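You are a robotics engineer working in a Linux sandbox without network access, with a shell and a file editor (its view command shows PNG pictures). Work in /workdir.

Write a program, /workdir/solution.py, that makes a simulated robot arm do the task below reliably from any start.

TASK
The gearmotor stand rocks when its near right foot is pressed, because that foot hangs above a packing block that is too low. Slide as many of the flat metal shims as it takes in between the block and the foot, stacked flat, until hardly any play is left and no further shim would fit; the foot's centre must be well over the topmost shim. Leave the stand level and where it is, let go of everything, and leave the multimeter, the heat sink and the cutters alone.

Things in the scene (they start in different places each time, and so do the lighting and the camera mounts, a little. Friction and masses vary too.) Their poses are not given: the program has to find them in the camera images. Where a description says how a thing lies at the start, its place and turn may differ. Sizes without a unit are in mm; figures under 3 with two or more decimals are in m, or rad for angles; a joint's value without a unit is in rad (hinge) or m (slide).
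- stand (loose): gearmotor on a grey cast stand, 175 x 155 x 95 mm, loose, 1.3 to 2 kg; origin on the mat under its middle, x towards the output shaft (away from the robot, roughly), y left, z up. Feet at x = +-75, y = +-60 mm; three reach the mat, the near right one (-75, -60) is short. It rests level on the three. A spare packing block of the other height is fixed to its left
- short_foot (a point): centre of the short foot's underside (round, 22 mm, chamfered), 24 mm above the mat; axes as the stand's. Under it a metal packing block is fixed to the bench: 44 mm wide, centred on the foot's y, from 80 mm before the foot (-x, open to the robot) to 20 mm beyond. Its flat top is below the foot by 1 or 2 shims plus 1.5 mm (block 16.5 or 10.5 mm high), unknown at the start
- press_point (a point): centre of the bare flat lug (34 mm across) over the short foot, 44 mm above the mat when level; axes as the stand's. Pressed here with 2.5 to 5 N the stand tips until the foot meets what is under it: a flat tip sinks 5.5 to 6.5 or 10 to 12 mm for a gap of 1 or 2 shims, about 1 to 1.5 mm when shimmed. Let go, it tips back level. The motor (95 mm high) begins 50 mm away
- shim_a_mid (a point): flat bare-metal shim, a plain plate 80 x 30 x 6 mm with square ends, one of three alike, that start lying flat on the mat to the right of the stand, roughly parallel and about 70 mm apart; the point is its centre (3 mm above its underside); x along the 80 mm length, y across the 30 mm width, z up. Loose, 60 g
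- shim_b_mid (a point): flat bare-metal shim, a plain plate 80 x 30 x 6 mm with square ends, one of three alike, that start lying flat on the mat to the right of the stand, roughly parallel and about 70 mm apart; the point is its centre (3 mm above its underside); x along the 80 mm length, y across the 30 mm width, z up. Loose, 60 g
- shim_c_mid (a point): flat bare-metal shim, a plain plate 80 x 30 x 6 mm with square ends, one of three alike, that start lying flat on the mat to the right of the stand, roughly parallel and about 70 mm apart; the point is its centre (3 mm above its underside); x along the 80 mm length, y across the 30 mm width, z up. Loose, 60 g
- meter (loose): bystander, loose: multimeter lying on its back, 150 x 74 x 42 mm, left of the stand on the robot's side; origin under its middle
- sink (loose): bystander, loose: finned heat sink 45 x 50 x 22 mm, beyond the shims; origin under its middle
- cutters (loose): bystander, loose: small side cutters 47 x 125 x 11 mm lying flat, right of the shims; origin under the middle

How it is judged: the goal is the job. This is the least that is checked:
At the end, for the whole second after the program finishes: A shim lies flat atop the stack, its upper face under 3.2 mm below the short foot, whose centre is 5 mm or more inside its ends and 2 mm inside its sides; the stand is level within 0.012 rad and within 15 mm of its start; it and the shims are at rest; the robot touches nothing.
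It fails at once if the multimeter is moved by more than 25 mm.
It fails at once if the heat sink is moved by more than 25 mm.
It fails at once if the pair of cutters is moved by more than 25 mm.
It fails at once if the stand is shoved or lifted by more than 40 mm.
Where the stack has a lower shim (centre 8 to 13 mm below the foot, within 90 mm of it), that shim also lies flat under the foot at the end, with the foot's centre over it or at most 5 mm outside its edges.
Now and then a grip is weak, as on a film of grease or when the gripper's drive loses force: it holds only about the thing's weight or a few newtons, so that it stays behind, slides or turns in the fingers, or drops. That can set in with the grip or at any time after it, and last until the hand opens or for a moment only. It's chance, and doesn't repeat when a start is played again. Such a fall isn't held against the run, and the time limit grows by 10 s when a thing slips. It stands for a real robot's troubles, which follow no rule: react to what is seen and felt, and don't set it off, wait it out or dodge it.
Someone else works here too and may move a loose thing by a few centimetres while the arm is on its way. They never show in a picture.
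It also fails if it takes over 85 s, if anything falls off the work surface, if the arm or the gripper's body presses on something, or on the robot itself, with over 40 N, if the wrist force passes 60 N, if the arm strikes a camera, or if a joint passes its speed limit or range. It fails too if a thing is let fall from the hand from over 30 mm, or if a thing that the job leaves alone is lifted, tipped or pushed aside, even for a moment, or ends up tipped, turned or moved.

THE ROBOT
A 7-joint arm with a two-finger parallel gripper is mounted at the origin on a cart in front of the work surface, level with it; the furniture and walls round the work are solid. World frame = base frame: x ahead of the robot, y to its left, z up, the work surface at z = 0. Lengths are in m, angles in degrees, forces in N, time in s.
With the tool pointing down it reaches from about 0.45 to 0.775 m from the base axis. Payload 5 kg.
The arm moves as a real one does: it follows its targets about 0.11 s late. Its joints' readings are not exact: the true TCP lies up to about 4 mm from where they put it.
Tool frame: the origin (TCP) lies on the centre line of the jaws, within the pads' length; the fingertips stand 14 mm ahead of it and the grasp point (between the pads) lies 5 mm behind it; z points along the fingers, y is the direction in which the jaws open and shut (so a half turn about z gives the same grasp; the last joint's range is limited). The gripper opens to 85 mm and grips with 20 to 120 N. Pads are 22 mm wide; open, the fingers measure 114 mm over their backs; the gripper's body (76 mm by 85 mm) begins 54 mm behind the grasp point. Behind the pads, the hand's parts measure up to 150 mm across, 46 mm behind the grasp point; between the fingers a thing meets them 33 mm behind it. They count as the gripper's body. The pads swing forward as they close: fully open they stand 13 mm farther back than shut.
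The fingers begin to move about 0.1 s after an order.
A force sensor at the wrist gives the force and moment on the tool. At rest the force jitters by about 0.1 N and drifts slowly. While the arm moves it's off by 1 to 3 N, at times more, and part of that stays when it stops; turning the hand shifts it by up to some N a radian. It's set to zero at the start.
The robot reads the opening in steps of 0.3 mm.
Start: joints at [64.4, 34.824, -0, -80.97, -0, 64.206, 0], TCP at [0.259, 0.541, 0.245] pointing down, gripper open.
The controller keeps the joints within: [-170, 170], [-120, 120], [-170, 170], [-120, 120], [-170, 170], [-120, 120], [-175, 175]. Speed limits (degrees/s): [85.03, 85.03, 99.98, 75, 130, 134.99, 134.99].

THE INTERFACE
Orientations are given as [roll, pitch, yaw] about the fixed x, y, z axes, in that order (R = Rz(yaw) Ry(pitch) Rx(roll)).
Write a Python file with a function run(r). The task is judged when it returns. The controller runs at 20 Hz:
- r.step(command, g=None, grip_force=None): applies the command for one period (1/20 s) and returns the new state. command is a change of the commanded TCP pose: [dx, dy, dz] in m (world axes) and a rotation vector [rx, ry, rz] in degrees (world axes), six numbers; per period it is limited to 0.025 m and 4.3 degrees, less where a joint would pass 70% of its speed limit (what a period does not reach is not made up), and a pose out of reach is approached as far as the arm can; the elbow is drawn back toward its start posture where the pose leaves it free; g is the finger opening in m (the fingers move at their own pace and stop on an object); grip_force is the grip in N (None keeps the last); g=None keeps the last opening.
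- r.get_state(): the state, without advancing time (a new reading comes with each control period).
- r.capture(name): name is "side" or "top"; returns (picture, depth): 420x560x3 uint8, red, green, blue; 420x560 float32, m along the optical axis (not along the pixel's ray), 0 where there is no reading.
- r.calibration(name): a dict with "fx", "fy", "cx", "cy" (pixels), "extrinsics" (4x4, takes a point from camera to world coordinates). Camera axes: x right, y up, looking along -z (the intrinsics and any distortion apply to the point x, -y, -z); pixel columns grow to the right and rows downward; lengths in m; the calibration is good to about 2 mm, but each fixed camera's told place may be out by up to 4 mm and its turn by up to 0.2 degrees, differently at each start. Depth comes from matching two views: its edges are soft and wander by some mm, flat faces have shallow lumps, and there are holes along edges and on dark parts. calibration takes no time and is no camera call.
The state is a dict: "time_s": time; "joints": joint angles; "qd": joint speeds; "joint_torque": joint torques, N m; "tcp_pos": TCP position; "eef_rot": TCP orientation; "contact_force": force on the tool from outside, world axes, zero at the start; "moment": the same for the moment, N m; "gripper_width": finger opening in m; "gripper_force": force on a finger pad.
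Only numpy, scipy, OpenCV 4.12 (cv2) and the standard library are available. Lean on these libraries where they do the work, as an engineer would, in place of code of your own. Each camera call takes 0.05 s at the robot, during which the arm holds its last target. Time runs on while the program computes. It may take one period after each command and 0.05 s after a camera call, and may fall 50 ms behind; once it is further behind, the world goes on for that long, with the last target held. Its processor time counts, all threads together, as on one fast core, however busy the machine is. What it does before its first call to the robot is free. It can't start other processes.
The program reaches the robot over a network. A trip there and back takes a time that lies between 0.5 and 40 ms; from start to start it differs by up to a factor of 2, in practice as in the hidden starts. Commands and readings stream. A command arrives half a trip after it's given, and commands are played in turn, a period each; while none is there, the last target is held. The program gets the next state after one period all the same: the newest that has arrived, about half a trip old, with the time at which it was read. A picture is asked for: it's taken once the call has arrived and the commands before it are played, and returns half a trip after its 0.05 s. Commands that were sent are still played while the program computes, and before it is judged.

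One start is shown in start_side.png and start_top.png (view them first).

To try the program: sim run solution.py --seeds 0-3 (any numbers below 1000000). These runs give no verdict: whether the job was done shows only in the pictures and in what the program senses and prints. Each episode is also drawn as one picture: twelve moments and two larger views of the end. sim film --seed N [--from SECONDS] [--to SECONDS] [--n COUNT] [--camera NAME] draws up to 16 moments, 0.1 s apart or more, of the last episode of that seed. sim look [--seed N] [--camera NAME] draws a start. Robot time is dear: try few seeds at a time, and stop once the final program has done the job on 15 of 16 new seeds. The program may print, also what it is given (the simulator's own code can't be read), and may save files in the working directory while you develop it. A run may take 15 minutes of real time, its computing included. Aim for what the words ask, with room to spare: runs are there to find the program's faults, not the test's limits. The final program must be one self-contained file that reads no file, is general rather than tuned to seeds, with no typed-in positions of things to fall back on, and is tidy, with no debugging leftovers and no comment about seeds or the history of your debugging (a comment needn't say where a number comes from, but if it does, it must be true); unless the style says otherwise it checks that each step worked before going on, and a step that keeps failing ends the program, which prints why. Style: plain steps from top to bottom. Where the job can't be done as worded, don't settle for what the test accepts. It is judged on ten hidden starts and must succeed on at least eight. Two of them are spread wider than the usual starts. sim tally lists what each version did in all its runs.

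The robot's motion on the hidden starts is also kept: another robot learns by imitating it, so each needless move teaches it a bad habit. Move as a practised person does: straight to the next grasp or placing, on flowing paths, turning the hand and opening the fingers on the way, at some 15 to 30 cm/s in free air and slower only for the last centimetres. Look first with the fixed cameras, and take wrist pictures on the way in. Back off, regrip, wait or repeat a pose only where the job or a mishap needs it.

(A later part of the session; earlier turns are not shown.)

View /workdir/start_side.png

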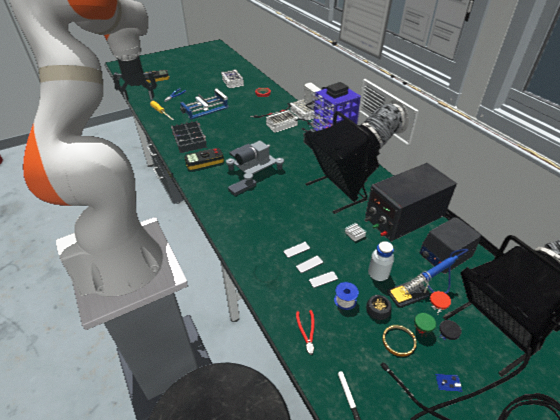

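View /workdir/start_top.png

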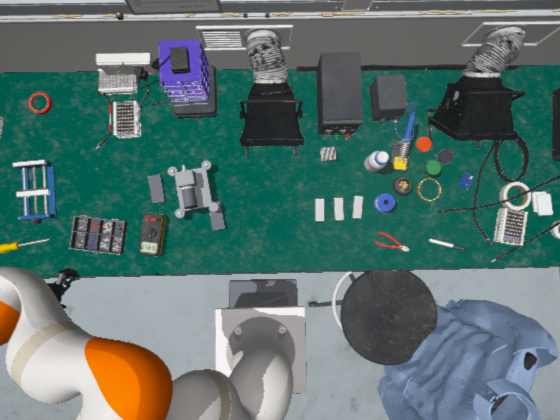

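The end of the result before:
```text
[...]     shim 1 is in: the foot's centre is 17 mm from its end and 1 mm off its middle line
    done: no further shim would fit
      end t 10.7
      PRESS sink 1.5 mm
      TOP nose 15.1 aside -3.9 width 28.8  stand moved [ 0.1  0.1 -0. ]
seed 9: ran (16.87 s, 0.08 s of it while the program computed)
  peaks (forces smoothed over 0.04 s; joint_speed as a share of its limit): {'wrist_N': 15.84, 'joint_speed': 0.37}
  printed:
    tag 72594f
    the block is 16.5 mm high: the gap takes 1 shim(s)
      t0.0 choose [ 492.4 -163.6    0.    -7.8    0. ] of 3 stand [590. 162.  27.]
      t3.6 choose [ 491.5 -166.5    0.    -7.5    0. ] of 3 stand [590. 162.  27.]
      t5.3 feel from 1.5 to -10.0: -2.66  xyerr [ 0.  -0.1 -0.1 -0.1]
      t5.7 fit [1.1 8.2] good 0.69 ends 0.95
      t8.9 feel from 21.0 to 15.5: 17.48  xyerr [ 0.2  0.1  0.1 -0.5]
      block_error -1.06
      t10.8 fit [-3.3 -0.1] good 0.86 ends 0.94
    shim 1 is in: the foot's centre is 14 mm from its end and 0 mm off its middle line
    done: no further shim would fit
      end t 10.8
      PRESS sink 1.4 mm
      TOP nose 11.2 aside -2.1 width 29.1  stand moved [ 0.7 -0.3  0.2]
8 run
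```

```bash
cd /workdir; cat > tr.py <<'E'
import pickle,sys,numpy as np
np.set_printoptions(precision=1,suppress=True,linewidth=200)
log,pics,_=pickle.load(open(f'data/r_{sys.argv[1]}.pkl','rb'))
for c,g,s in log:
    if float(sys.argv[2])<s['time_s']<float(sys.argv[3]):print('%.2f'%s['time_s'],s['tcp_pos']*1e3,s['contact_force'],'w%.1f f%.1f'%(s['gripper_width']*1e3,s['gripper_force']))
E
python3 tr.py 03379a 5 6.3; echo; python3 tr.py 03379a 16 17;echo; python3 tr.py 612126 5 6.2; echo;python3 tr.py 72594f 5.2 6.1; python3 tr.py 72594f 8.6 9.9
cat > pl.py <<'E'
import pickle,sys,numpy as np,cv2
im=np.full((300*len(sys.argv[1:]),1800,3),255,'u1')
for k,tag in enumerate(sys.argv[1:]):
    log,pics,_=pickle.load(open(f'data/r_{tag}.pkl','rb'))
    t=np.array([l[2]['time_s'] for l in log]);P=np.array([l[2]['tcp_pos'] for l in log]);F=np.array([np.linalg.norm(l[2]['contact_force']) for l in log])
    v=np.r_[0,np.linalg.norm(np.diff(P,axis=0),axis=1)/np.diff(t)]
    for y,c in((v*900,(0,0,255)),(P[:,2]*1100,(255,0,0)),(F*5,(0,160,0))):cv2.polylines(im,[np.c_[t*95,300*k+295-y].astype('i4')],0,c,1,cv2.LINE_AA)
    for n,tt,_ in pics:cv2.line(im,(int(tt*95),300*k),(int(tt*95),300*k+295),(180,180,180))
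cv2.imwrite('o.png',im)
E
python3 pl.py 189986 4afd2e 612126
cat > bias.py <<'E'
import pickle,numpy as np,cv2,solution as S
np.set_printoptions(precision=1,suppress=True,linewidth=200)
class R:
    def __init__(s,d):s.d=d
    def calibration(s,n):return s.d[n+'_cal']
    def capture(s,n):return s.d[n][0]
for gam in(1,1.5,2.2):
  def look(self):
    self.colour,self.depth=self.r.capture(self.name);self.red=cv2.GaussianBlur(255*(self.colour[...,0].astype('f4')/255)**gam,(0,0),.6)
  S.Camera.look=look;out=[]
  for k in range(10):
    b=S.Bench(R(pickle.load(open(f'data/g{k}.pkl','rb'))))
    for p in b.shims:
        t,gt=b.top.fit(S.shim_edges(0),p,(2,1.5));e=S.shim_edges(0);a,ga=b.side.fit(e,p,(2,1.5));c,gc=b.side.fit_shim(e,p,(2,1.5))
        out.append([*(a-t)[:2]*1e3,*(c-t)[:2]*1e3,(c-t)[2]*57,gt.mean()*100,ga.mean()*100,gc.mean()*100])
  print(gam,len(out),np.mean(out,0),np.std(out,0))
E
python3 bias.py
```

View /workdir/o.png

```text
5.05 [593.7 -47.7  15.7] [ 0.2 -0.8  0.2] w52.5 f0.0
5.10 [593.8 -47.8  16.1] [ 0.2 -0.8  0. ] w45.3 f0.0
5.15 [593.7 -47.7  16.3] [ 0.2 -0.6 -0.3] w37.9 f0.0
5.20 [593.7 -47.8  16.3] [-0.  -1.1  0.1] w30.1 f0.3
5.25 [593.7 -47.8  16.4] [-1.3 -0.7  4.7] w29.0 f24.4
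5.30 [593.7 -47.8  16.4] [-1.  -0.7  4.7] w29.0 f24.4
5.42 [593.7 -47.8  16.4] [ 0.7 -0.8  0.2] w29.0 f25.5
5.47 [593.6 -47.7  16.7] [ 0.1 -0.5 -2. ] w29.0 f25.3
5.52 [593.5 -47.7  18.4] [ 0.  -0.6 -2.3] w29.8 f5.3
5.57 [593.4 -47.6  21.9] [ 0.7 -0.9 -1.5] w29.8 f0.0
5.62 [593.4 -47.3  27.4] [ 0.4 -0.7 -1.6] w22.7 f0.0
5.67 [593.3 -46.5  34.7] [-0.1 -1.1 -1. ] w14.6 f0.0
5.72 [593.2 -45.4  43. ] [-0.3 -0.   1.8] w6.6 f0.0
5.77 [593.  -43.8  50.3] [ 0.  -0.6  1.5] w0.6 f0.0
5.82 [592.8 -42.4  55.8] [ 0.3 -0.5  1. ] w0.0 f0.0
5.87 [592.6 -41.4  59.4] [-0.1  0.2  1.3] w0.0 f0.0
5.92 [592.5 -40.9  61.1] [-0.5 -0.2  0.7] w0.0 f0.0
5.97 [592.3 -40.7  61.8] [ 0.1 -0.3  0.1] w3.4 f0.0
6.02 [592.3 -40.7  62. ] [ 0.  -0.5 -0.3] w10.9 f0.0
6.07 [592.2 -40.7  62. ] [-0.1 -0.6 -0.2] w18.4 f0.0
6.12 [592.2 -40.7  62. ] [ 0.  -0.7 -0.2] w25.8 f0.0
6.17 [592.2 -40.6  62. ] [ 0.  -0.5 -0.2] w33.3 f0.0
6.22 [592.2 -40.7  62. ] [-0.1 -0.6 -0.1] w40.8 f0.0
6.27 [592.2 -40.7  62. ] [ 0.2 -0.5 -0.5] w43.9 f0.0

16.03 [ 587.  -117.3   16.3] [-0.  -0.8 -0.2] w45.3 f0.0
16.08 [ 587.1 -117.2   16.3] [ 0.  -0.7 -0.2] w37.9 f0.0
16.13 [ 587.  -117.3   16.3] [-0.3 -1.9  1.2] w30.1 f1.4
16.18 [ 587.1 -117.2   16.4] [-1.4 -0.4  4.7] w29.0 f24.4
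16.23 [ 587.1 -117.2   16.4] [-1.3 -0.3  4.9] w29.0 f24.4
16.35 [ 587.1 -117.3   16.3] [ 0.1 -0.8 -0.4] w29.0 f25.3
16.40 [ 587.  -117.2   16.7] [-0.2 -1.  -1.7] w29.3 f21.4
16.45 [ 586.9 -117.2   18.4] [-0.  -0.7 -1.9] w29.8 f4.2
16.50 [ 586.8 -117.    21.9] [-0.3 -1.3 -1.7] w29.6 f0.0
16.55 [ 586.8 -116.5   27.3] [ 0.4 -1.4 -1.8] w22.4 f0.0
16.60 [ 586.9 -115.4   34.6] [-0.6 -0.9 -1.1] w14.3 f0.0
16.65 [ 587.  -113.4   42.7] [-0.4 -1.5  1.2] w6.3 f0.0
16.70 [ 587.2 -110.9   49.7] [-0.2 -1.4  2. ] w0.3 f0.0
16.75 [ 587.3 -108.8   55.1] [ 0.5 -0.6  1. ] w0.0 f0.0
16.80 [ 587.3 -107.3   58.4] [0.3 0.2 0.8] w0.0 f0.0
16.85 [ 587.3 -106.5   60.1] [ 0.2 -0.1  0.4] w0.0 f0.0
16.90 [ 587.3 -106.3   60.8] [-0.  -0.4  0. ] w3.4 f0.0
16.95 [ 587.1 -106.2   60.9] [-0.1 -0.4  0.1] w10.9 f0.0

5.01 [505.9 -31.   15.7] [ 1.1 -1.5  0.4] w52.5 f0.0
5.06 [505.9 -31.   16.1] [ 0.8 -1.5  0.1] w45.3 f0.0
5.11 [505.9 -31.1  16.2] [ 0.7 -2.2  0. ] w37.9 f0.3
5.16 [505.9 -31.1  16.3] [ 0.7 -2.4  0.3] w30.1 f0.7
5.21 [506.  -31.   16.4] [-0.6 -1.9  7.2] w29.0 f24.1
5.26 [506.  -31.1  16.4] [-0.2 -2.   6.7] w29.0 f24.1
5.38 [506.  -31.1  16.4] [ 0.8 -1.9  1.2] w29.0 f26.7
5.42 [505.8 -31.   16.8] [ 0.9 -1.6 -1.7] w29.0 f21.7
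5.47 [505.8 -31.   18.5] [ 1.4 -1.9 -1.5] w29.8 f2.7
5.53 [505.6 -30.7  22. ] [ 1.2 -1.6 -0.9] w29.8 f0.0
5.58 [505.3 -30.2  27.4] [ 1.7 -2.6 -0.9] w23.2 f0.0
5.62 [504.8 -28.7  34.6] [ 1.1 -2.3 -0.4] w15.2 f0.0
5.67 [503.9 -26.2  42.5] [ 1.4 -1.7  1.9] w7.2 f0.0
5.72 [502.9 -23.1  49.3] [ 0.6 -0.7  1.8] w0.6 f0.0
5.78 [501.8 -20.5  54.3] [-0.1 -1.2  1.8] w0.0 f0.0
5.83 [501.1 -18.8  57.5] [-0.  -0.9  1.1] w0.0 f0.0
5.88 [500.8 -17.9  59.2] [ 0.9 -1.   0.6] w0.0 f0.0
5.92 [500.5 -17.6  59.8] [ 0.7 -1.3  0.2] w3.4 f0.0
5.97 [500.5 -17.5  59.9] [ 0.8 -1.3  0. ] w10.9 f0.0
6.03 [500.4 -17.4  60. ] [ 0.8 -1.6 -0.2] w18.4 f0.0
6.08 [500.4 -17.5  60. ] [ 0.8 -1.4 -0. ] w25.8 f0.0
6.12 [500.4 -17.4  60. ] [ 0.8 -1.5 -0.3] w33.3 f0.0
6.17 [500.4 -17.5  60. ] [ 0.9 -1.4 -0. ] w40.8 f0.0

5.23 [ 491.5 -166.5   11.3] [-2.5 -0.6  8.1] w56.0 f4.1
5.28 [ 491.5 -166.5   11.3] [-4.4  0.3 16.5] w56.0 f8.4
5.33 [ 491.4 -166.4   12.2] [-1.3 -1.  -2.1] w56.0 f0.0
5.38 [ 491.4 -166.5   14.3] [-0.9 -0.9  0.9] w56.0 f0.0
5.43 [ 491.6 -166.5   15.5] [-0.6 -0.8 -0. ] w52.5 f0.0
5.48 [ 491.6 -166.5   15.9] [-1.  -0.8 -0.1] w45.3 f0.0
5.53 [ 491.5 -166.5   16. ] [-1.4 -2.8  0.7] w37.9 f1.0
5.58 [ 491.5 -166.5   16.1] [-1.  -1.5  0.1] w30.1 f0.2
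5.63 [ 491.5 -166.5   16.2] [-2.3 -0.6  6. ] w29.0 f24.3
5.68 [ 491.6 -166.5   16.2] [-1.8 -0.7  5.5] w29.0 f24.2
5.80 [ 491.6 -166.5   16.1] [-0.9 -0.9  0. ] w29.0 f25.5
5.85 [ 491.5 -166.4   16.5] [-0.9 -0.6 -2.1] w29.0 f25.3
5.90 [ 491.4 -166.3   18.2] [-0.9 -0.7 -2.2] w29.6 f13.1
5.95 [ 491.4 -166.    21.7] [-1.1 -0.9 -2. ] w29.6 f11.7
6.00 [ 491.7 -165.4   27.1] [-0.7 -1.5 -2.1] w29.6 f11.4
6.05 [ 492.4 -163.7   34.2] [-0.3 -1.6 -2.1] w29.6 f11.4
8.62 [522.4 120.6  32.6] [-0.6 -0.5 -0.8] w29.6 f11.3
8.67 [522.5 120.6  32.4] [-0.7 -0.4  1. ] w29.6 f11.6
8.72 [522.5 120.7  32.1] [-0.7 -0.3  1.2] w29.6 f11.7
8.77 [522.5 120.7  31.9] [-0.7 -0.3  1.1] w29.6 f11.4
8.82 [522.5 120.6  31.6] [-0.6 -0.4  1.1] w29.6 f11.4
8.87 [522.6 120.7  31.5] [-1.6 -0.6  9. ] w29.6 f13.5
8.92 [522.7 120.7  31.4] [-1.5 -0.7 15.6] w29.8 f13.6
8.97 [522.7 120.7  31.5] [-0.  -0.3  3.1] w29.8 f6.3
9.02 [522.5 120.7  31.8] [-0.5 -0.6 -0.4] w29.8 f3.9
9.07 [522.5 120.7  32. ] [-0.6 -0.8 -0.4] w29.8 f3.8
9.12 [522.9 120.8  32.1] [-1.7 -1.3 -0.5] w29.8 f5.2
9.17 [524.2 121.5  32.1] [-1.7 -0.8  0.2] w29.6 f9.0
9.22 [526.4 122.5  32.1] [-1.1 -0.9  0.6] w29.6 f11.0
9.27 [528.9 123.8  32.1] [-1.4 -1.1  0.5] w29.6 f11.2
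9.32 [531.6 125.1  32.1] [-1.3 -1.   0.2] w29.6 f11.3
9.37 [534.2 126.5  32.1] [-0.9 -0.6  0.3] w29.6 f11.3
9.42 [536.9 127.8  32.1] [-1.7 -0.9  0.3] w29.6 f11.3
9.47 [539.5 129.2  32.1] [-1.1 -1.5  0.1] w29.6 f11.3
9.52 [542.2 130.6  32.1] [-1.4 -1.1  0.4] w29.6 f11.3
9.57 [544.9 131.9  32.1] [-1.2 -1.3  0.6] w29.6 f11.3
9.62 [547.5 133.3  32.1] [-1.8 -0.8  0.9] w29.6 f11.3
9.67 [550.3 134.6  32.1] [-1.  -1.2  0.6] w29.6 f11.3
9.72 [552.8 136.   32.1] [-1.  -1.   0.6] w29.6 f11.3
9.77 [555.1 137.2  32.1] [-0.5 -0.7  0.9] w29.6 f11.3
9.82 [556.6 138.1  32.1] [-0.6 -1.   0.8] w29.6 f11.4
9.87 [557.5 138.5  32.1] [-0.6 -1.   1.1] w29.6 f11.4
1 30 [ 0.6  0.2  1.5  1.8  0.2 64.7 76.3 83.7] [1.1 1.8 1.  1.6 0.8 5.3 7.4 3.6]
1.5 30 [ 0.4  0.3  0.4  0.3  0.  87.  88.5 88.5] [1.  1.8 1.  1.8 0.5 2.4 4.7 4.7]
2.2 30 [ 0.   0.1  0.   0.1  0.  93.9 92.8 92.8] [0.9 1.8 0.9 1.8 0.5 1.5 1.8 1.8]
```

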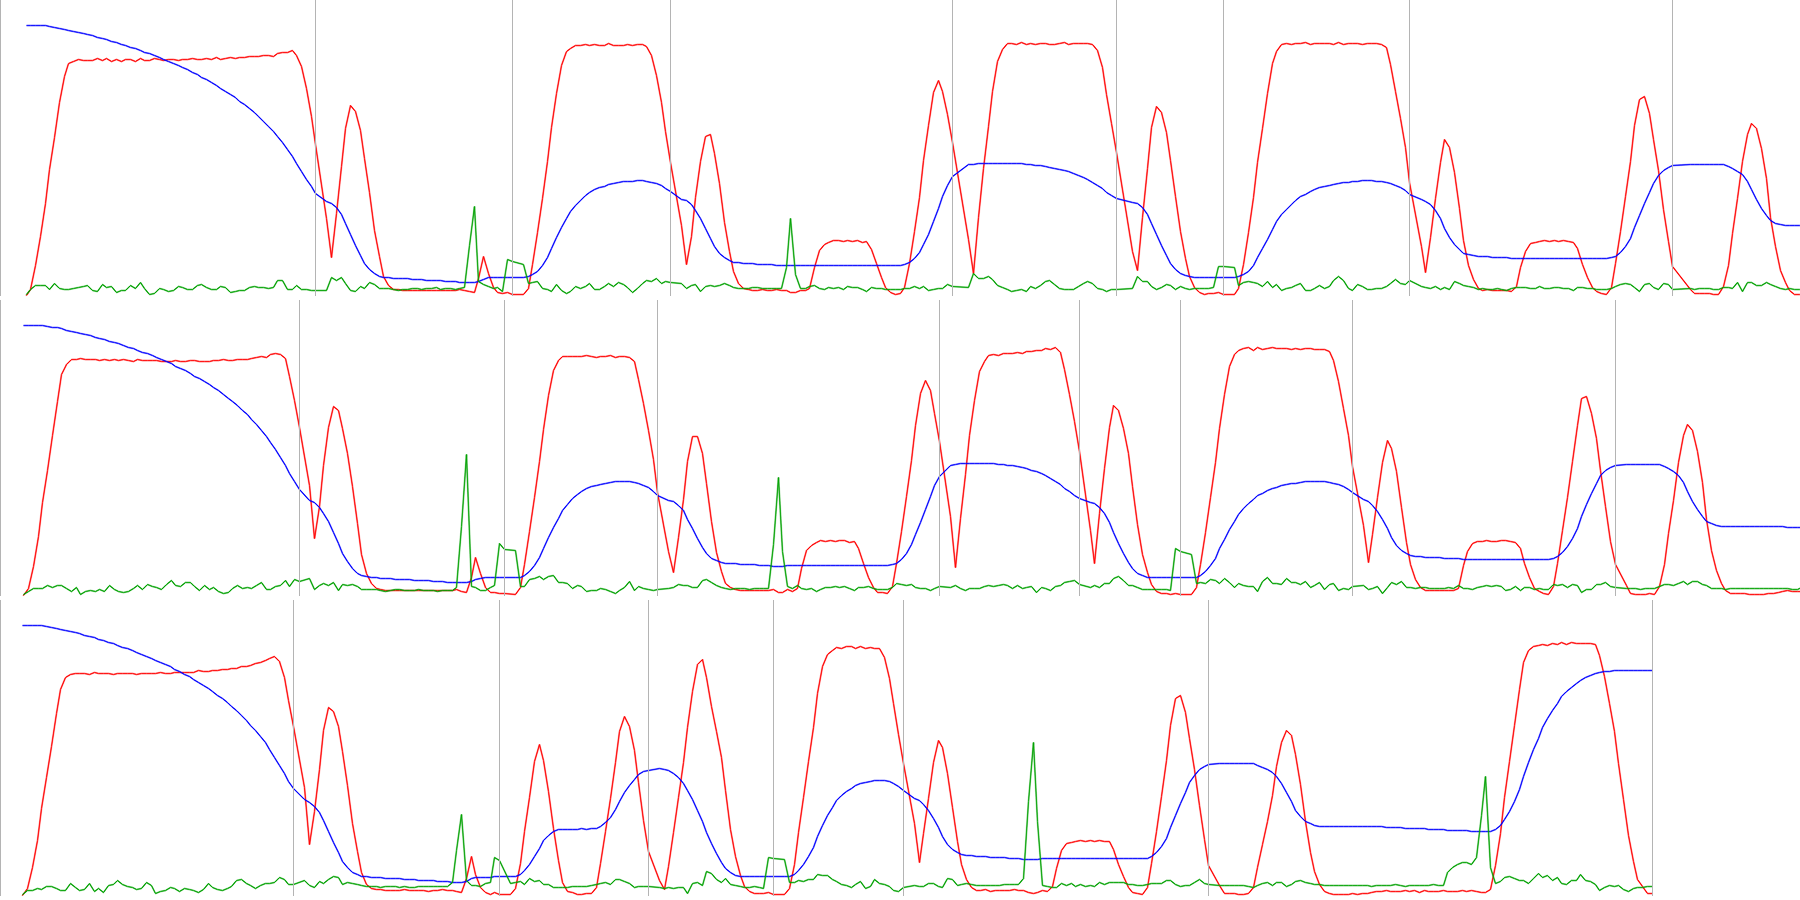

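```bash
cd /workdir; python3 - <<'E'
s=open('solution.py').read()
def rep(a,b):
    global s
    assert s.count(a)==1,(s.count(a),a); s=s.replace(a,b)
rep('''        # Metal stands out from the green mat best in the red channel.
        self.red = cv2.GaussianBlur(self.colour[..., 0].astype(np.float32), (0, 0), 0.6)
''','''        # Metal stands out from the green mat best in red; in linear light its edges lie true.
        self.red = cv2.GaussianBlur(LINEAR_LIGHT[self.colour[..., 0]], (0, 0), 0.6)
''')
rep("MAX_MISHAPS = 6\n","MAX_MISHAPS = 8\n\nLINEAR_LIGHT = np.linspace(0, 1, 256, dtype=np.float32) ** 2.2\n")
rep('''            found = (falls.max(axis=1) > 7) & (steepest > 0) & (steepest < falls.shape[1] - 1)
''','''            clear = falls.max(axis=1) > 0.003 + 0.12 * profiles.max(axis=1)
            found = clear & (steepest > 0) & (steepest < falls.shape[1] - 1)
''')
rep('''            along = self.pixels(to_world(pose, edges[:, :3] + 0.001 * np.pad(edges[:, 3:], ((0, 0), (0, 1))))) - at
''','''            along = self.pixels(to_world(pose, np.c_[edges[:, :2] + 0.001 * edges[:, 3:], edges[:, 2]])) - at
''')
rep("0.75 * bench.shim_red","0.55 * bench.shim_red")
rep("0.28, 0.08, 0.06, 0.005","0.28, 0.17, 0.06, 0.005")
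rep("max_force=12.0","max_force=15.0")
rep('''        self.holding = False
        self.opening = RELEASE
        for _ in range(20):
            self.step(self.pose)
            if self.state["gripper_width"] > SHIM_W + 0.006:
                return
        raise GiveUp("the fingers do not open")
''','''        self.holding = False
        self.opening = max(self.opening, RELEASE)
        for _ in range(20):
            if not self.has_shim():
                return
            self.step(self.pose)
        raise GiveUp("the fingers do not open")
''')
rep('''    """The free width to the left and to the right of a shim, where the fingers come down."""
    room = []
''','''    """The free width to the left and to the right of a shim, where the fingers come down."""
    under_hand = to_local(bench.stand, to_world(grasp.shim, grid((-0.05, 0.051), (-0.05, 0.051), 0.005)))
    if on_stand(under_hand).any() or to_local(bench.stand, grasp.shim)[1] > 0.02:
        return np.zeros(2)
    room = []
''')
rep('''        local = to_local(bench.stand, points)
        taken = on_stand(local) | on_block(local, 0.003)
''','''        taken = on_block(to_local(bench.stand, points), 0.003)
''')
rep("    return room\n","    return np.array(room)\n")
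rep('''        left, right = finger_room(bench, grasp)
        # Beside a close neighbour the hand shifts, so that its finger comes down in the gap.
        lack = np.clip((OPEN - SHIM_W) / 2 - (np.array([left, right]) - 0.008) / 2, 0, None) * (
            np.array([left, right]) < 0.028)
        if min(left, right) > 0.012 and min(lack) < 0.004:
''','''        room = finger_room(bench, grasp)
        # Beside a close neighbour the hand shifts, so that its finger comes down mid-gap.
        lack = np.clip((OPEN - SHIM_W + FINGER_T - room) / 2, 0, None)
        if min(room) > FINGER_T + 0.003 and min(lack) < 0.005:
''')
rep("+ grasp.pose[4] + 25 * max(lack)","+ grasp.pose[4] + 20 * max(lack)")
rep("TIP_AHEAD, PAD_W = 0.014, 0.022","TIP_AHEAD, PAD_W, FINGER_T = 0.014, 0.022, 0.008")
rep("over, end_speed=PASSING / 2)","over, end_speed=0.6 * PASSING)")
rep('''    face = grid((grasp.behind - 0.032, grasp.behind + 0.034), (-0.006, 0.007), 0.003, CARRY_Z + SHIM_T)
    heights = bench.side.heights_behind(to_world(over[[0, 1, 3]], face))
    if np.mean(heights < CARRY_Z - 0.015) > 0.2:
''','''    hand = (arm.measured() + over) / 2   # the arm is catching up with its target
    z = hand[2] - grasp.z + SHIM_T
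    face = grid((grasp.behind - 0.032, grasp.behind + 0.034), (-0.006, 0.007), 0.003, z)
    if np.mean(bench.side.heights_behind(to_world(hand[[0, 1, 3]], face)) < z - 0.02) > 0.2:
''')
rep('''        bench.block_error = touch - grasp.z - bench.stack_top()
        arm.step(arm.pose)
        arm.step(arm.pose)
''','''        # A larger difference may mean that this shim has shifted in the fingers: feel again for the next.
        error = touch - grasp.z - bench.stack_top()
        bench.block_error = error if abs(error) < HOVER else None
        arm.await_relief()
''')
rep('''    def grip(self):
''','''    def await_relief(self):
        for _ in range(8):
            self.step(self.pose)
            if self.push()[2] < 3.0:
                return
        raise Mishap("the hand does not come free after its touch")

    def grip(self):
''')
rep("round_base(arm.pose, -0.005, CARRY_Z + 0.035),","round_base(arm.pose, -0.025, CARRY_Z + 0.035),")
rep("arm.move(at_height(arm.pose, CARRY_Z), round_base(arm.pose, -0.025","arm.move(at_height(arm.pose, CARRY_Z + 0.02), round_base(arm.pose, -0.025")
rep("to_local(bench.stand, arm.pose), 0.09)","to_local(bench.stand, arm.pose), 0.07)")
rep('''        arm.move(at_height(arm.pose, CARRY_Z), round_base(arm.pose, 0.04, CARRY_Z + 0.03), max_force=25.0)
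''','''        z = max(arm.pose[2], CARRY_Z + 0.01)
        arm.move(at_height(arm.pose, z), round_base(arm.pose, 0.02, z), max_force=25.0)
''')
open('solution.py','w').write(s)
h=open('hook.py').read()
h=h.replace("print('  block_error %.2f'%(b.block_error*1e3))","print('  block_error',b.block_error and round(b.block_error*1e3,2))")
h=h.replace("m=I>.8*np.percentile(I,90)","m=I>.62*np.percentile(I,90)")
h=h.replace("def _fault(s,g): return g",'''FAULTS=[]
_S=dict(phase='',n=0,t0=0,left=0,g=0)
def _mark(name):
    f=globals()[name]
    def w(a,b,*x):
        _S['phase']=name;_S['t0']=a.r.t;_S['n']=b.seated;return f(a,b,*x)
    globals()[name]=w
for _n in('carry_to_block','set_down','slide_in','pick_from_mat','pick_from_block','recover','lay_back'):_mark(_n)
def _fault(s,g):
    if FAULTS:
        ph,n,dt,steps,op=FAULTS[0]
        if _S['phase']==ph and _S['n']==n and s.t-_S['t0']>=dt:
            FAULTS.pop(0);_S['left']=steps;_S['g']=op;print('  t%.1f INJECT'%s.t,ph,op)
    if _S['left']>0:_S['left']-=1;return _S['g']
    return g
_hb=Camera.heights_behind
def _h(self,p):
    h=_hb(self,p)
    if p[0,0,2]>.06:print('  t%.1f through %.2f'%(self.r.t,np.mean(h<p[0,0,2]-.02)))
    return h
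Camera.heights_behind=_h
_fs=find_stray
def find_stray(b):
    p=_fs(b);print('  stray',p if p is None else np.round(np.r_[to_local(b.stand,p)*1e3,np.degrees(p[2]-b.stand[2])],1));return p''')
open('hook.py','w').write(h)
E
OMP_NUM_THREADS=1 python3 off.py | head -20 | grep -v '^  '
t(){ cat solution.py hook.py | sed "s/^FAULTS=.*/FAULTS=$2/; $3" > dev$1.py; sim run dev$1.py --seeds $1 | grep -v ' run$'; }
t 1 "[('carry_to_block',0,0.9,3,.033),('carry_to_block',0,0.6,3,.0302)]"
t 4 "[('set_down',0,0.45,3,.034),('set_down',1,0.5,3,.034)]"
t 6 "[]" "s/^WRIST_REACH = (0.418/WRIST_REACH = (0.455/"
```

```text
0 [526.3 120.4  -5.1] 0.0165 3 3 t 0.130 0.042 0.002 [ 510.5 -118.     0.   -14.1    0. ] None
1 [547.5 196.6  30.9] 0.0165 3 3 t 0.130 0.052 0.002 [544.1 -72.2   0.   -7.8   0. ] None
2 [635.4  72.4  11.3] 0.0105 3 3 t 0.111 0.041 0.002 [591.5 -49.7   0.   -9.    0. ] None
3 [492.7 144.7 -24.6] 0.0105 3 3 t 0.113 0.042 0.002 [470.6 -49.8   0.    5.1   0. ] None
4 [550.8 221.6   9.3] 0.0165 3 3 t 0.108 0.042 0.002 [505.4 -26.    0.   -7.6   0. ] None
5 [549.7 240.5  14.2] 0.0105 3 3 t 0.132 0.049 0.002 [518.  -96.8   0.    5.2   0. ] None
6 [442.9 138.  -15.3] 0.0165 3 3 t 0.108 0.040 0.003 [504.  -34.3   0.   -9.1   4. ] None
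7 [448.3 162.4 -15.7] 0.0105 3 3 t 0.106 0.038 0.002 [401.5 -99.3   0.    5.6   1. ] None
8 [590.1 162.5  27. ] 0.0165 3 3 t 0.115 0.042 0.002 [ 491.2 -167.     0.    -8.4    0. ] None
9 [475.5 153.5   2.3] 0.0165 3 3 t 0.111 0.041 0.002 [ 561.7 -149.2    0.    -9.9    0. ] None
seed 1: ran (19.95 s, 0.07 s of it while the program computed)
  peaks (forces smoothed over 0.04 s; joint_speed as a share of its limit): {'wrist_N': 15.27, 'joint_speed': 0.37}
  printed:
    tag 7b5f40
    the block is 16.5 mm high: the gap takes 1 shim(s)
      t0.0 choose [ 510.3 -117.7    0.   -14.2    0. ] of 3 stand [526. 120.  -5.]
      t3.4 choose [ 510.2 -117.8    0.   -14.     0. ] of 3 stand [526. 120.  -5.]
      t5.0 feel from 1.5 to -10.0: -2.66  xyerr [ 0.1 -0.   0.   0. ]
      t5.4 fit [0.4 2.5] good 0.82 ends 0.92
      t6.3 INJECT carry_to_block 0.033
      t6.4 INJECT carry_to_block 0.0302
    mishap: the shim slipped out of the fingers
      stray None
      t8.3 choose [ 486.7 -187.     0.   -12.7    0. ] of 3 stand [526. 118.  -5.]
      t10.6 choose [ 486.6 -187.3    0.   -12.1    0. ] of 3 stand [526. 118.  -5.]
      t11.6 fit [0.  0.7] good 0.81 ends 0.90
      t13.2 through 0.04
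      t14.7 feel from 21.0 to 15.5: 17.42  xyerr [ 0.1  0.   0.1 -0.2]
      block_error None
      t16.6 fit [0.4 1.3] good 0.82 ends 0.90
    shim 1 is in: the foot's centre is 17 mm from its end and 1 mm off its middle line
    done: no further shim would fit
      end t 16.6
      TOP nose 16.6 aside 0.2 width 32.0  stand moved [-0.2 -0.6  0.3]
seed 1 drawn, picture: /workdir/pics/film_25_1.png
seed 4: ran (31.86 s, 0.41 s of it while the program computed)
  peaks (forces smoothed over 0.04 s; joint_speed as a share of its limit): {'wrist_N': 23.23, 'joint_speed': 0.34}
  printed:
    tag cc1fde
    the block is 10.5 mm high: the gap takes 2 shim(s)
      t0.0 choose [518.2 -96.8   0.    5.1   0. ] of 3 stand [550. 241.  14.]
      t3.3 choose [518.5 -97.5   0.    5.4   0. ] of 3 stand [550. 241.  14.]
      t4.9 feel from 1.5 to -10.0: -2.6  xyerr [ 0.  -0.  -0.1 -0.1]
      t5.3 fit [-0.2  0.5] good 0.64 ends 0.77
      t6.9 through 0.00
      t7.4 INJECT set_down 0.034
      t7.8 feel from 15.1 to 9.6: 14.62  xyerr [ 0.   0.1 -0.1  0.1]
      block_error None
      t9.5 fit [-3.4  1.1] good 0.89 ends 0.90
    shim 1 is in: the foot's centre is 14 mm from its end and 1 mm off its middle line
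      t9.5 choose [ 534.7 -168.6    0.     8.     0. ] of 2 stand [550. 240.  14.]
      t11.0 choose [ 535.  -168.9    0.     7.9    0. ] of 2 stand [550. 240.  14.]
      t12.1 fit [3.2 1.9] good 0.51 ends 0.50
    mishap: the shim slipped out of the fingers
      t13.2 choose [ 534.7 -169.6    0.     7.1    0. ] of 2 stand [550. 238.  14.]
      t13.2 choose [ 534.7 -169.6    0.     7.1    0. ] of 2 stand [550. 238.  14.]
      t14.4 fit [ 0.2 -1.9] good 0.56 ends 0.67
      t16.3 through 0.01
      t16.9 INJECT set_down 0.034
      t17.2 feel from 21.1 to 15.6: 20.19  xyerr [-0.1 -0.1 -0.1  0.4]
      block_error None
    mishap: the hand met something on its way
      t22.1 choose [ 533.7 -168.9    0.     8.8    0. ] of 2 stand [550. 240.  14.]
      t22.1 choose [ 533.7 -168.9    0.     8.8    0. ] of 2 stand [550. 240.  14.]
      t23.3 fit [-0.7 -0.5] good 0.51 ends 0.61
      t25.2 through 0.00
      t26.6 feel from 21.1 to 15.6: 18.21  xyerr [-0.1  0.  -0.1  0.2]
      block_error -0.39
      t28.4 fit [-1.5  1.1] good 0.89 ends 0.88
    shim 2 is in: the foot's centre is 16 mm from its end and 1 mm off its middle line
    done: no further shim would fit
      end t 28.4
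      TOP nose 17.6 aside 1.5 width 29.3  stand moved [-1.5  0.4 -0.4]
seed 4 drawn, picture: /workdir/pics/film_26_4.png
seed 6: ran (13.25 s, 0.08 s of it while the program computed)
  peaks (forces smoothed over 0.04 s; joint_speed as a share of its limit): {'wrist_N': 14.61, 'joint_speed': 0.34}
  printed:
    tag 4a66f2
    the block is 16.5 mm high: the gap takes 1 shim(s)
      t0.0 choose [499.2 -33.4   0.   -9.2  13.5] of 3 stand [443. 138. -15.]
      t3.1 choose [498.8 -34.2   0.   -9.1  13.5] of 3 stand [443. 138. -15.]
      t4.9 feel from 1.5 to -10.0: -3.58  xyerr [0.  0.  0.1 0.1]
      t5.3 fit [0.5 0.9] good 0.67 ends 0.86
      t6.7 through 0.00
      t8.0 feel from 20.1 to 14.6: 17.19  xyerr [ 0.   0.  -0.1  0.2]
      block_error -0.42
      t9.9 fit [-0.7 -0.3] good 0.84 ends 0.81
    shim 1 is in: the foot's centre is 16 mm from its end and 0 mm off its middle line
    done: no further shim would fit
      end t 9.9
      TOP nose 16.8 aside 1.5 width 30.3  stand moved [-0.6  0.5 -0.1]
seed 6 drawn, picture: /workdir/pics/film_27_6.png
```

```bash
cd /workdir; python3 tr.py 7b5f40 11.5 12.0; python3 tr.py 7b5f40 14.2 14.9; python3 show.py cc1fde 4a66f2; sim film --seed 4 --from 17 --to 23 --n 12
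```

View /workdir/o.png

View /workdir/pics/film_25_1.png

```text
11.53 [ 486.6 -187.3   16.1] [-2.1 -0.3  0. ] w30.1 f0.0
11.57 [ 486.7 -187.4   16.1] [-3.4  0.4  5.8] w29.0 f24.3
11.62 [ 486.6 -187.4   16.2] [-3.4  0.4  5.5] w29.0 f24.3
11.74 [ 486.6 -187.3   16.1] [-3.1  0.4  5.4] w29.0 f24.3
11.79 [ 486.6 -187.3   16.5] [-1.8  0.  -1.7] w29.0 f24.7
11.84 [ 486.5 -187.2   18.2] [-2.2 -0.2 -1.5] w29.0 f24.7
11.89 [ 486.5 -186.9   21.7] [-2.5  0.2 -1.5] w29.0 f24.7
11.94 [ 486.7 -186.1   27. ] [-1.8 -1.  -1.7] w29.0 f24.8
11.99 [ 487.1 -184.1   34.1] [-1.6 -2.2 -2. ] w29.0 f24.8
14.21 [452.8 123.7  33.6] [-1.9 -0.  -0.4] w29.0 f22.5
14.26 [452.8 123.6  33.4] [-2.  -0.2 -0.4] w29.0 f22.5
14.31 [452.8 123.7  33.1] [-1.9  0.  -0.5] w29.0 f22.5
14.36 [452.8 123.6  32.8] [-2.1 -0.  -0.4] w29.0 f22.5
14.41 [452.8 123.6  32.6] [-2.2  0.1 -0.4] w29.0 f22.5
14.46 [452.9 123.6  32.4] [-2.3 -0.   2.2] w29.0 f22.5
14.51 [452.8 123.6  32.1] [-2.2 -0.1  2.3] w29.0 f22.5
14.56 [452.8 123.6  31.9] [-2.1 -0.2  2.3] w29.3 f22.5
14.61 [452.8 123.6  31.6] [-2.  -0.2  2.5] w29.3 f22.5
14.66 [452.9 123.6  31.4] [-2.9 -0.7  9.1] w29.3 f24.5
14.71 [453.  123.7  31.3] [-3.6 -0.6 19. ] w29.6 f25.2
14.76 [453.  123.7  31.4] [-1.4  0.3  2.8] w29.6 f15.8
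14.81 [452.9 123.6  31.7] [-2.  -0.1 -0.5] w29.6 f13.7
14.86 [452.9 123.6  31.9] [-2.1  0.  -0.3] w29.6 f13.6
picture: /workdir/pics/part_0_4.png
```

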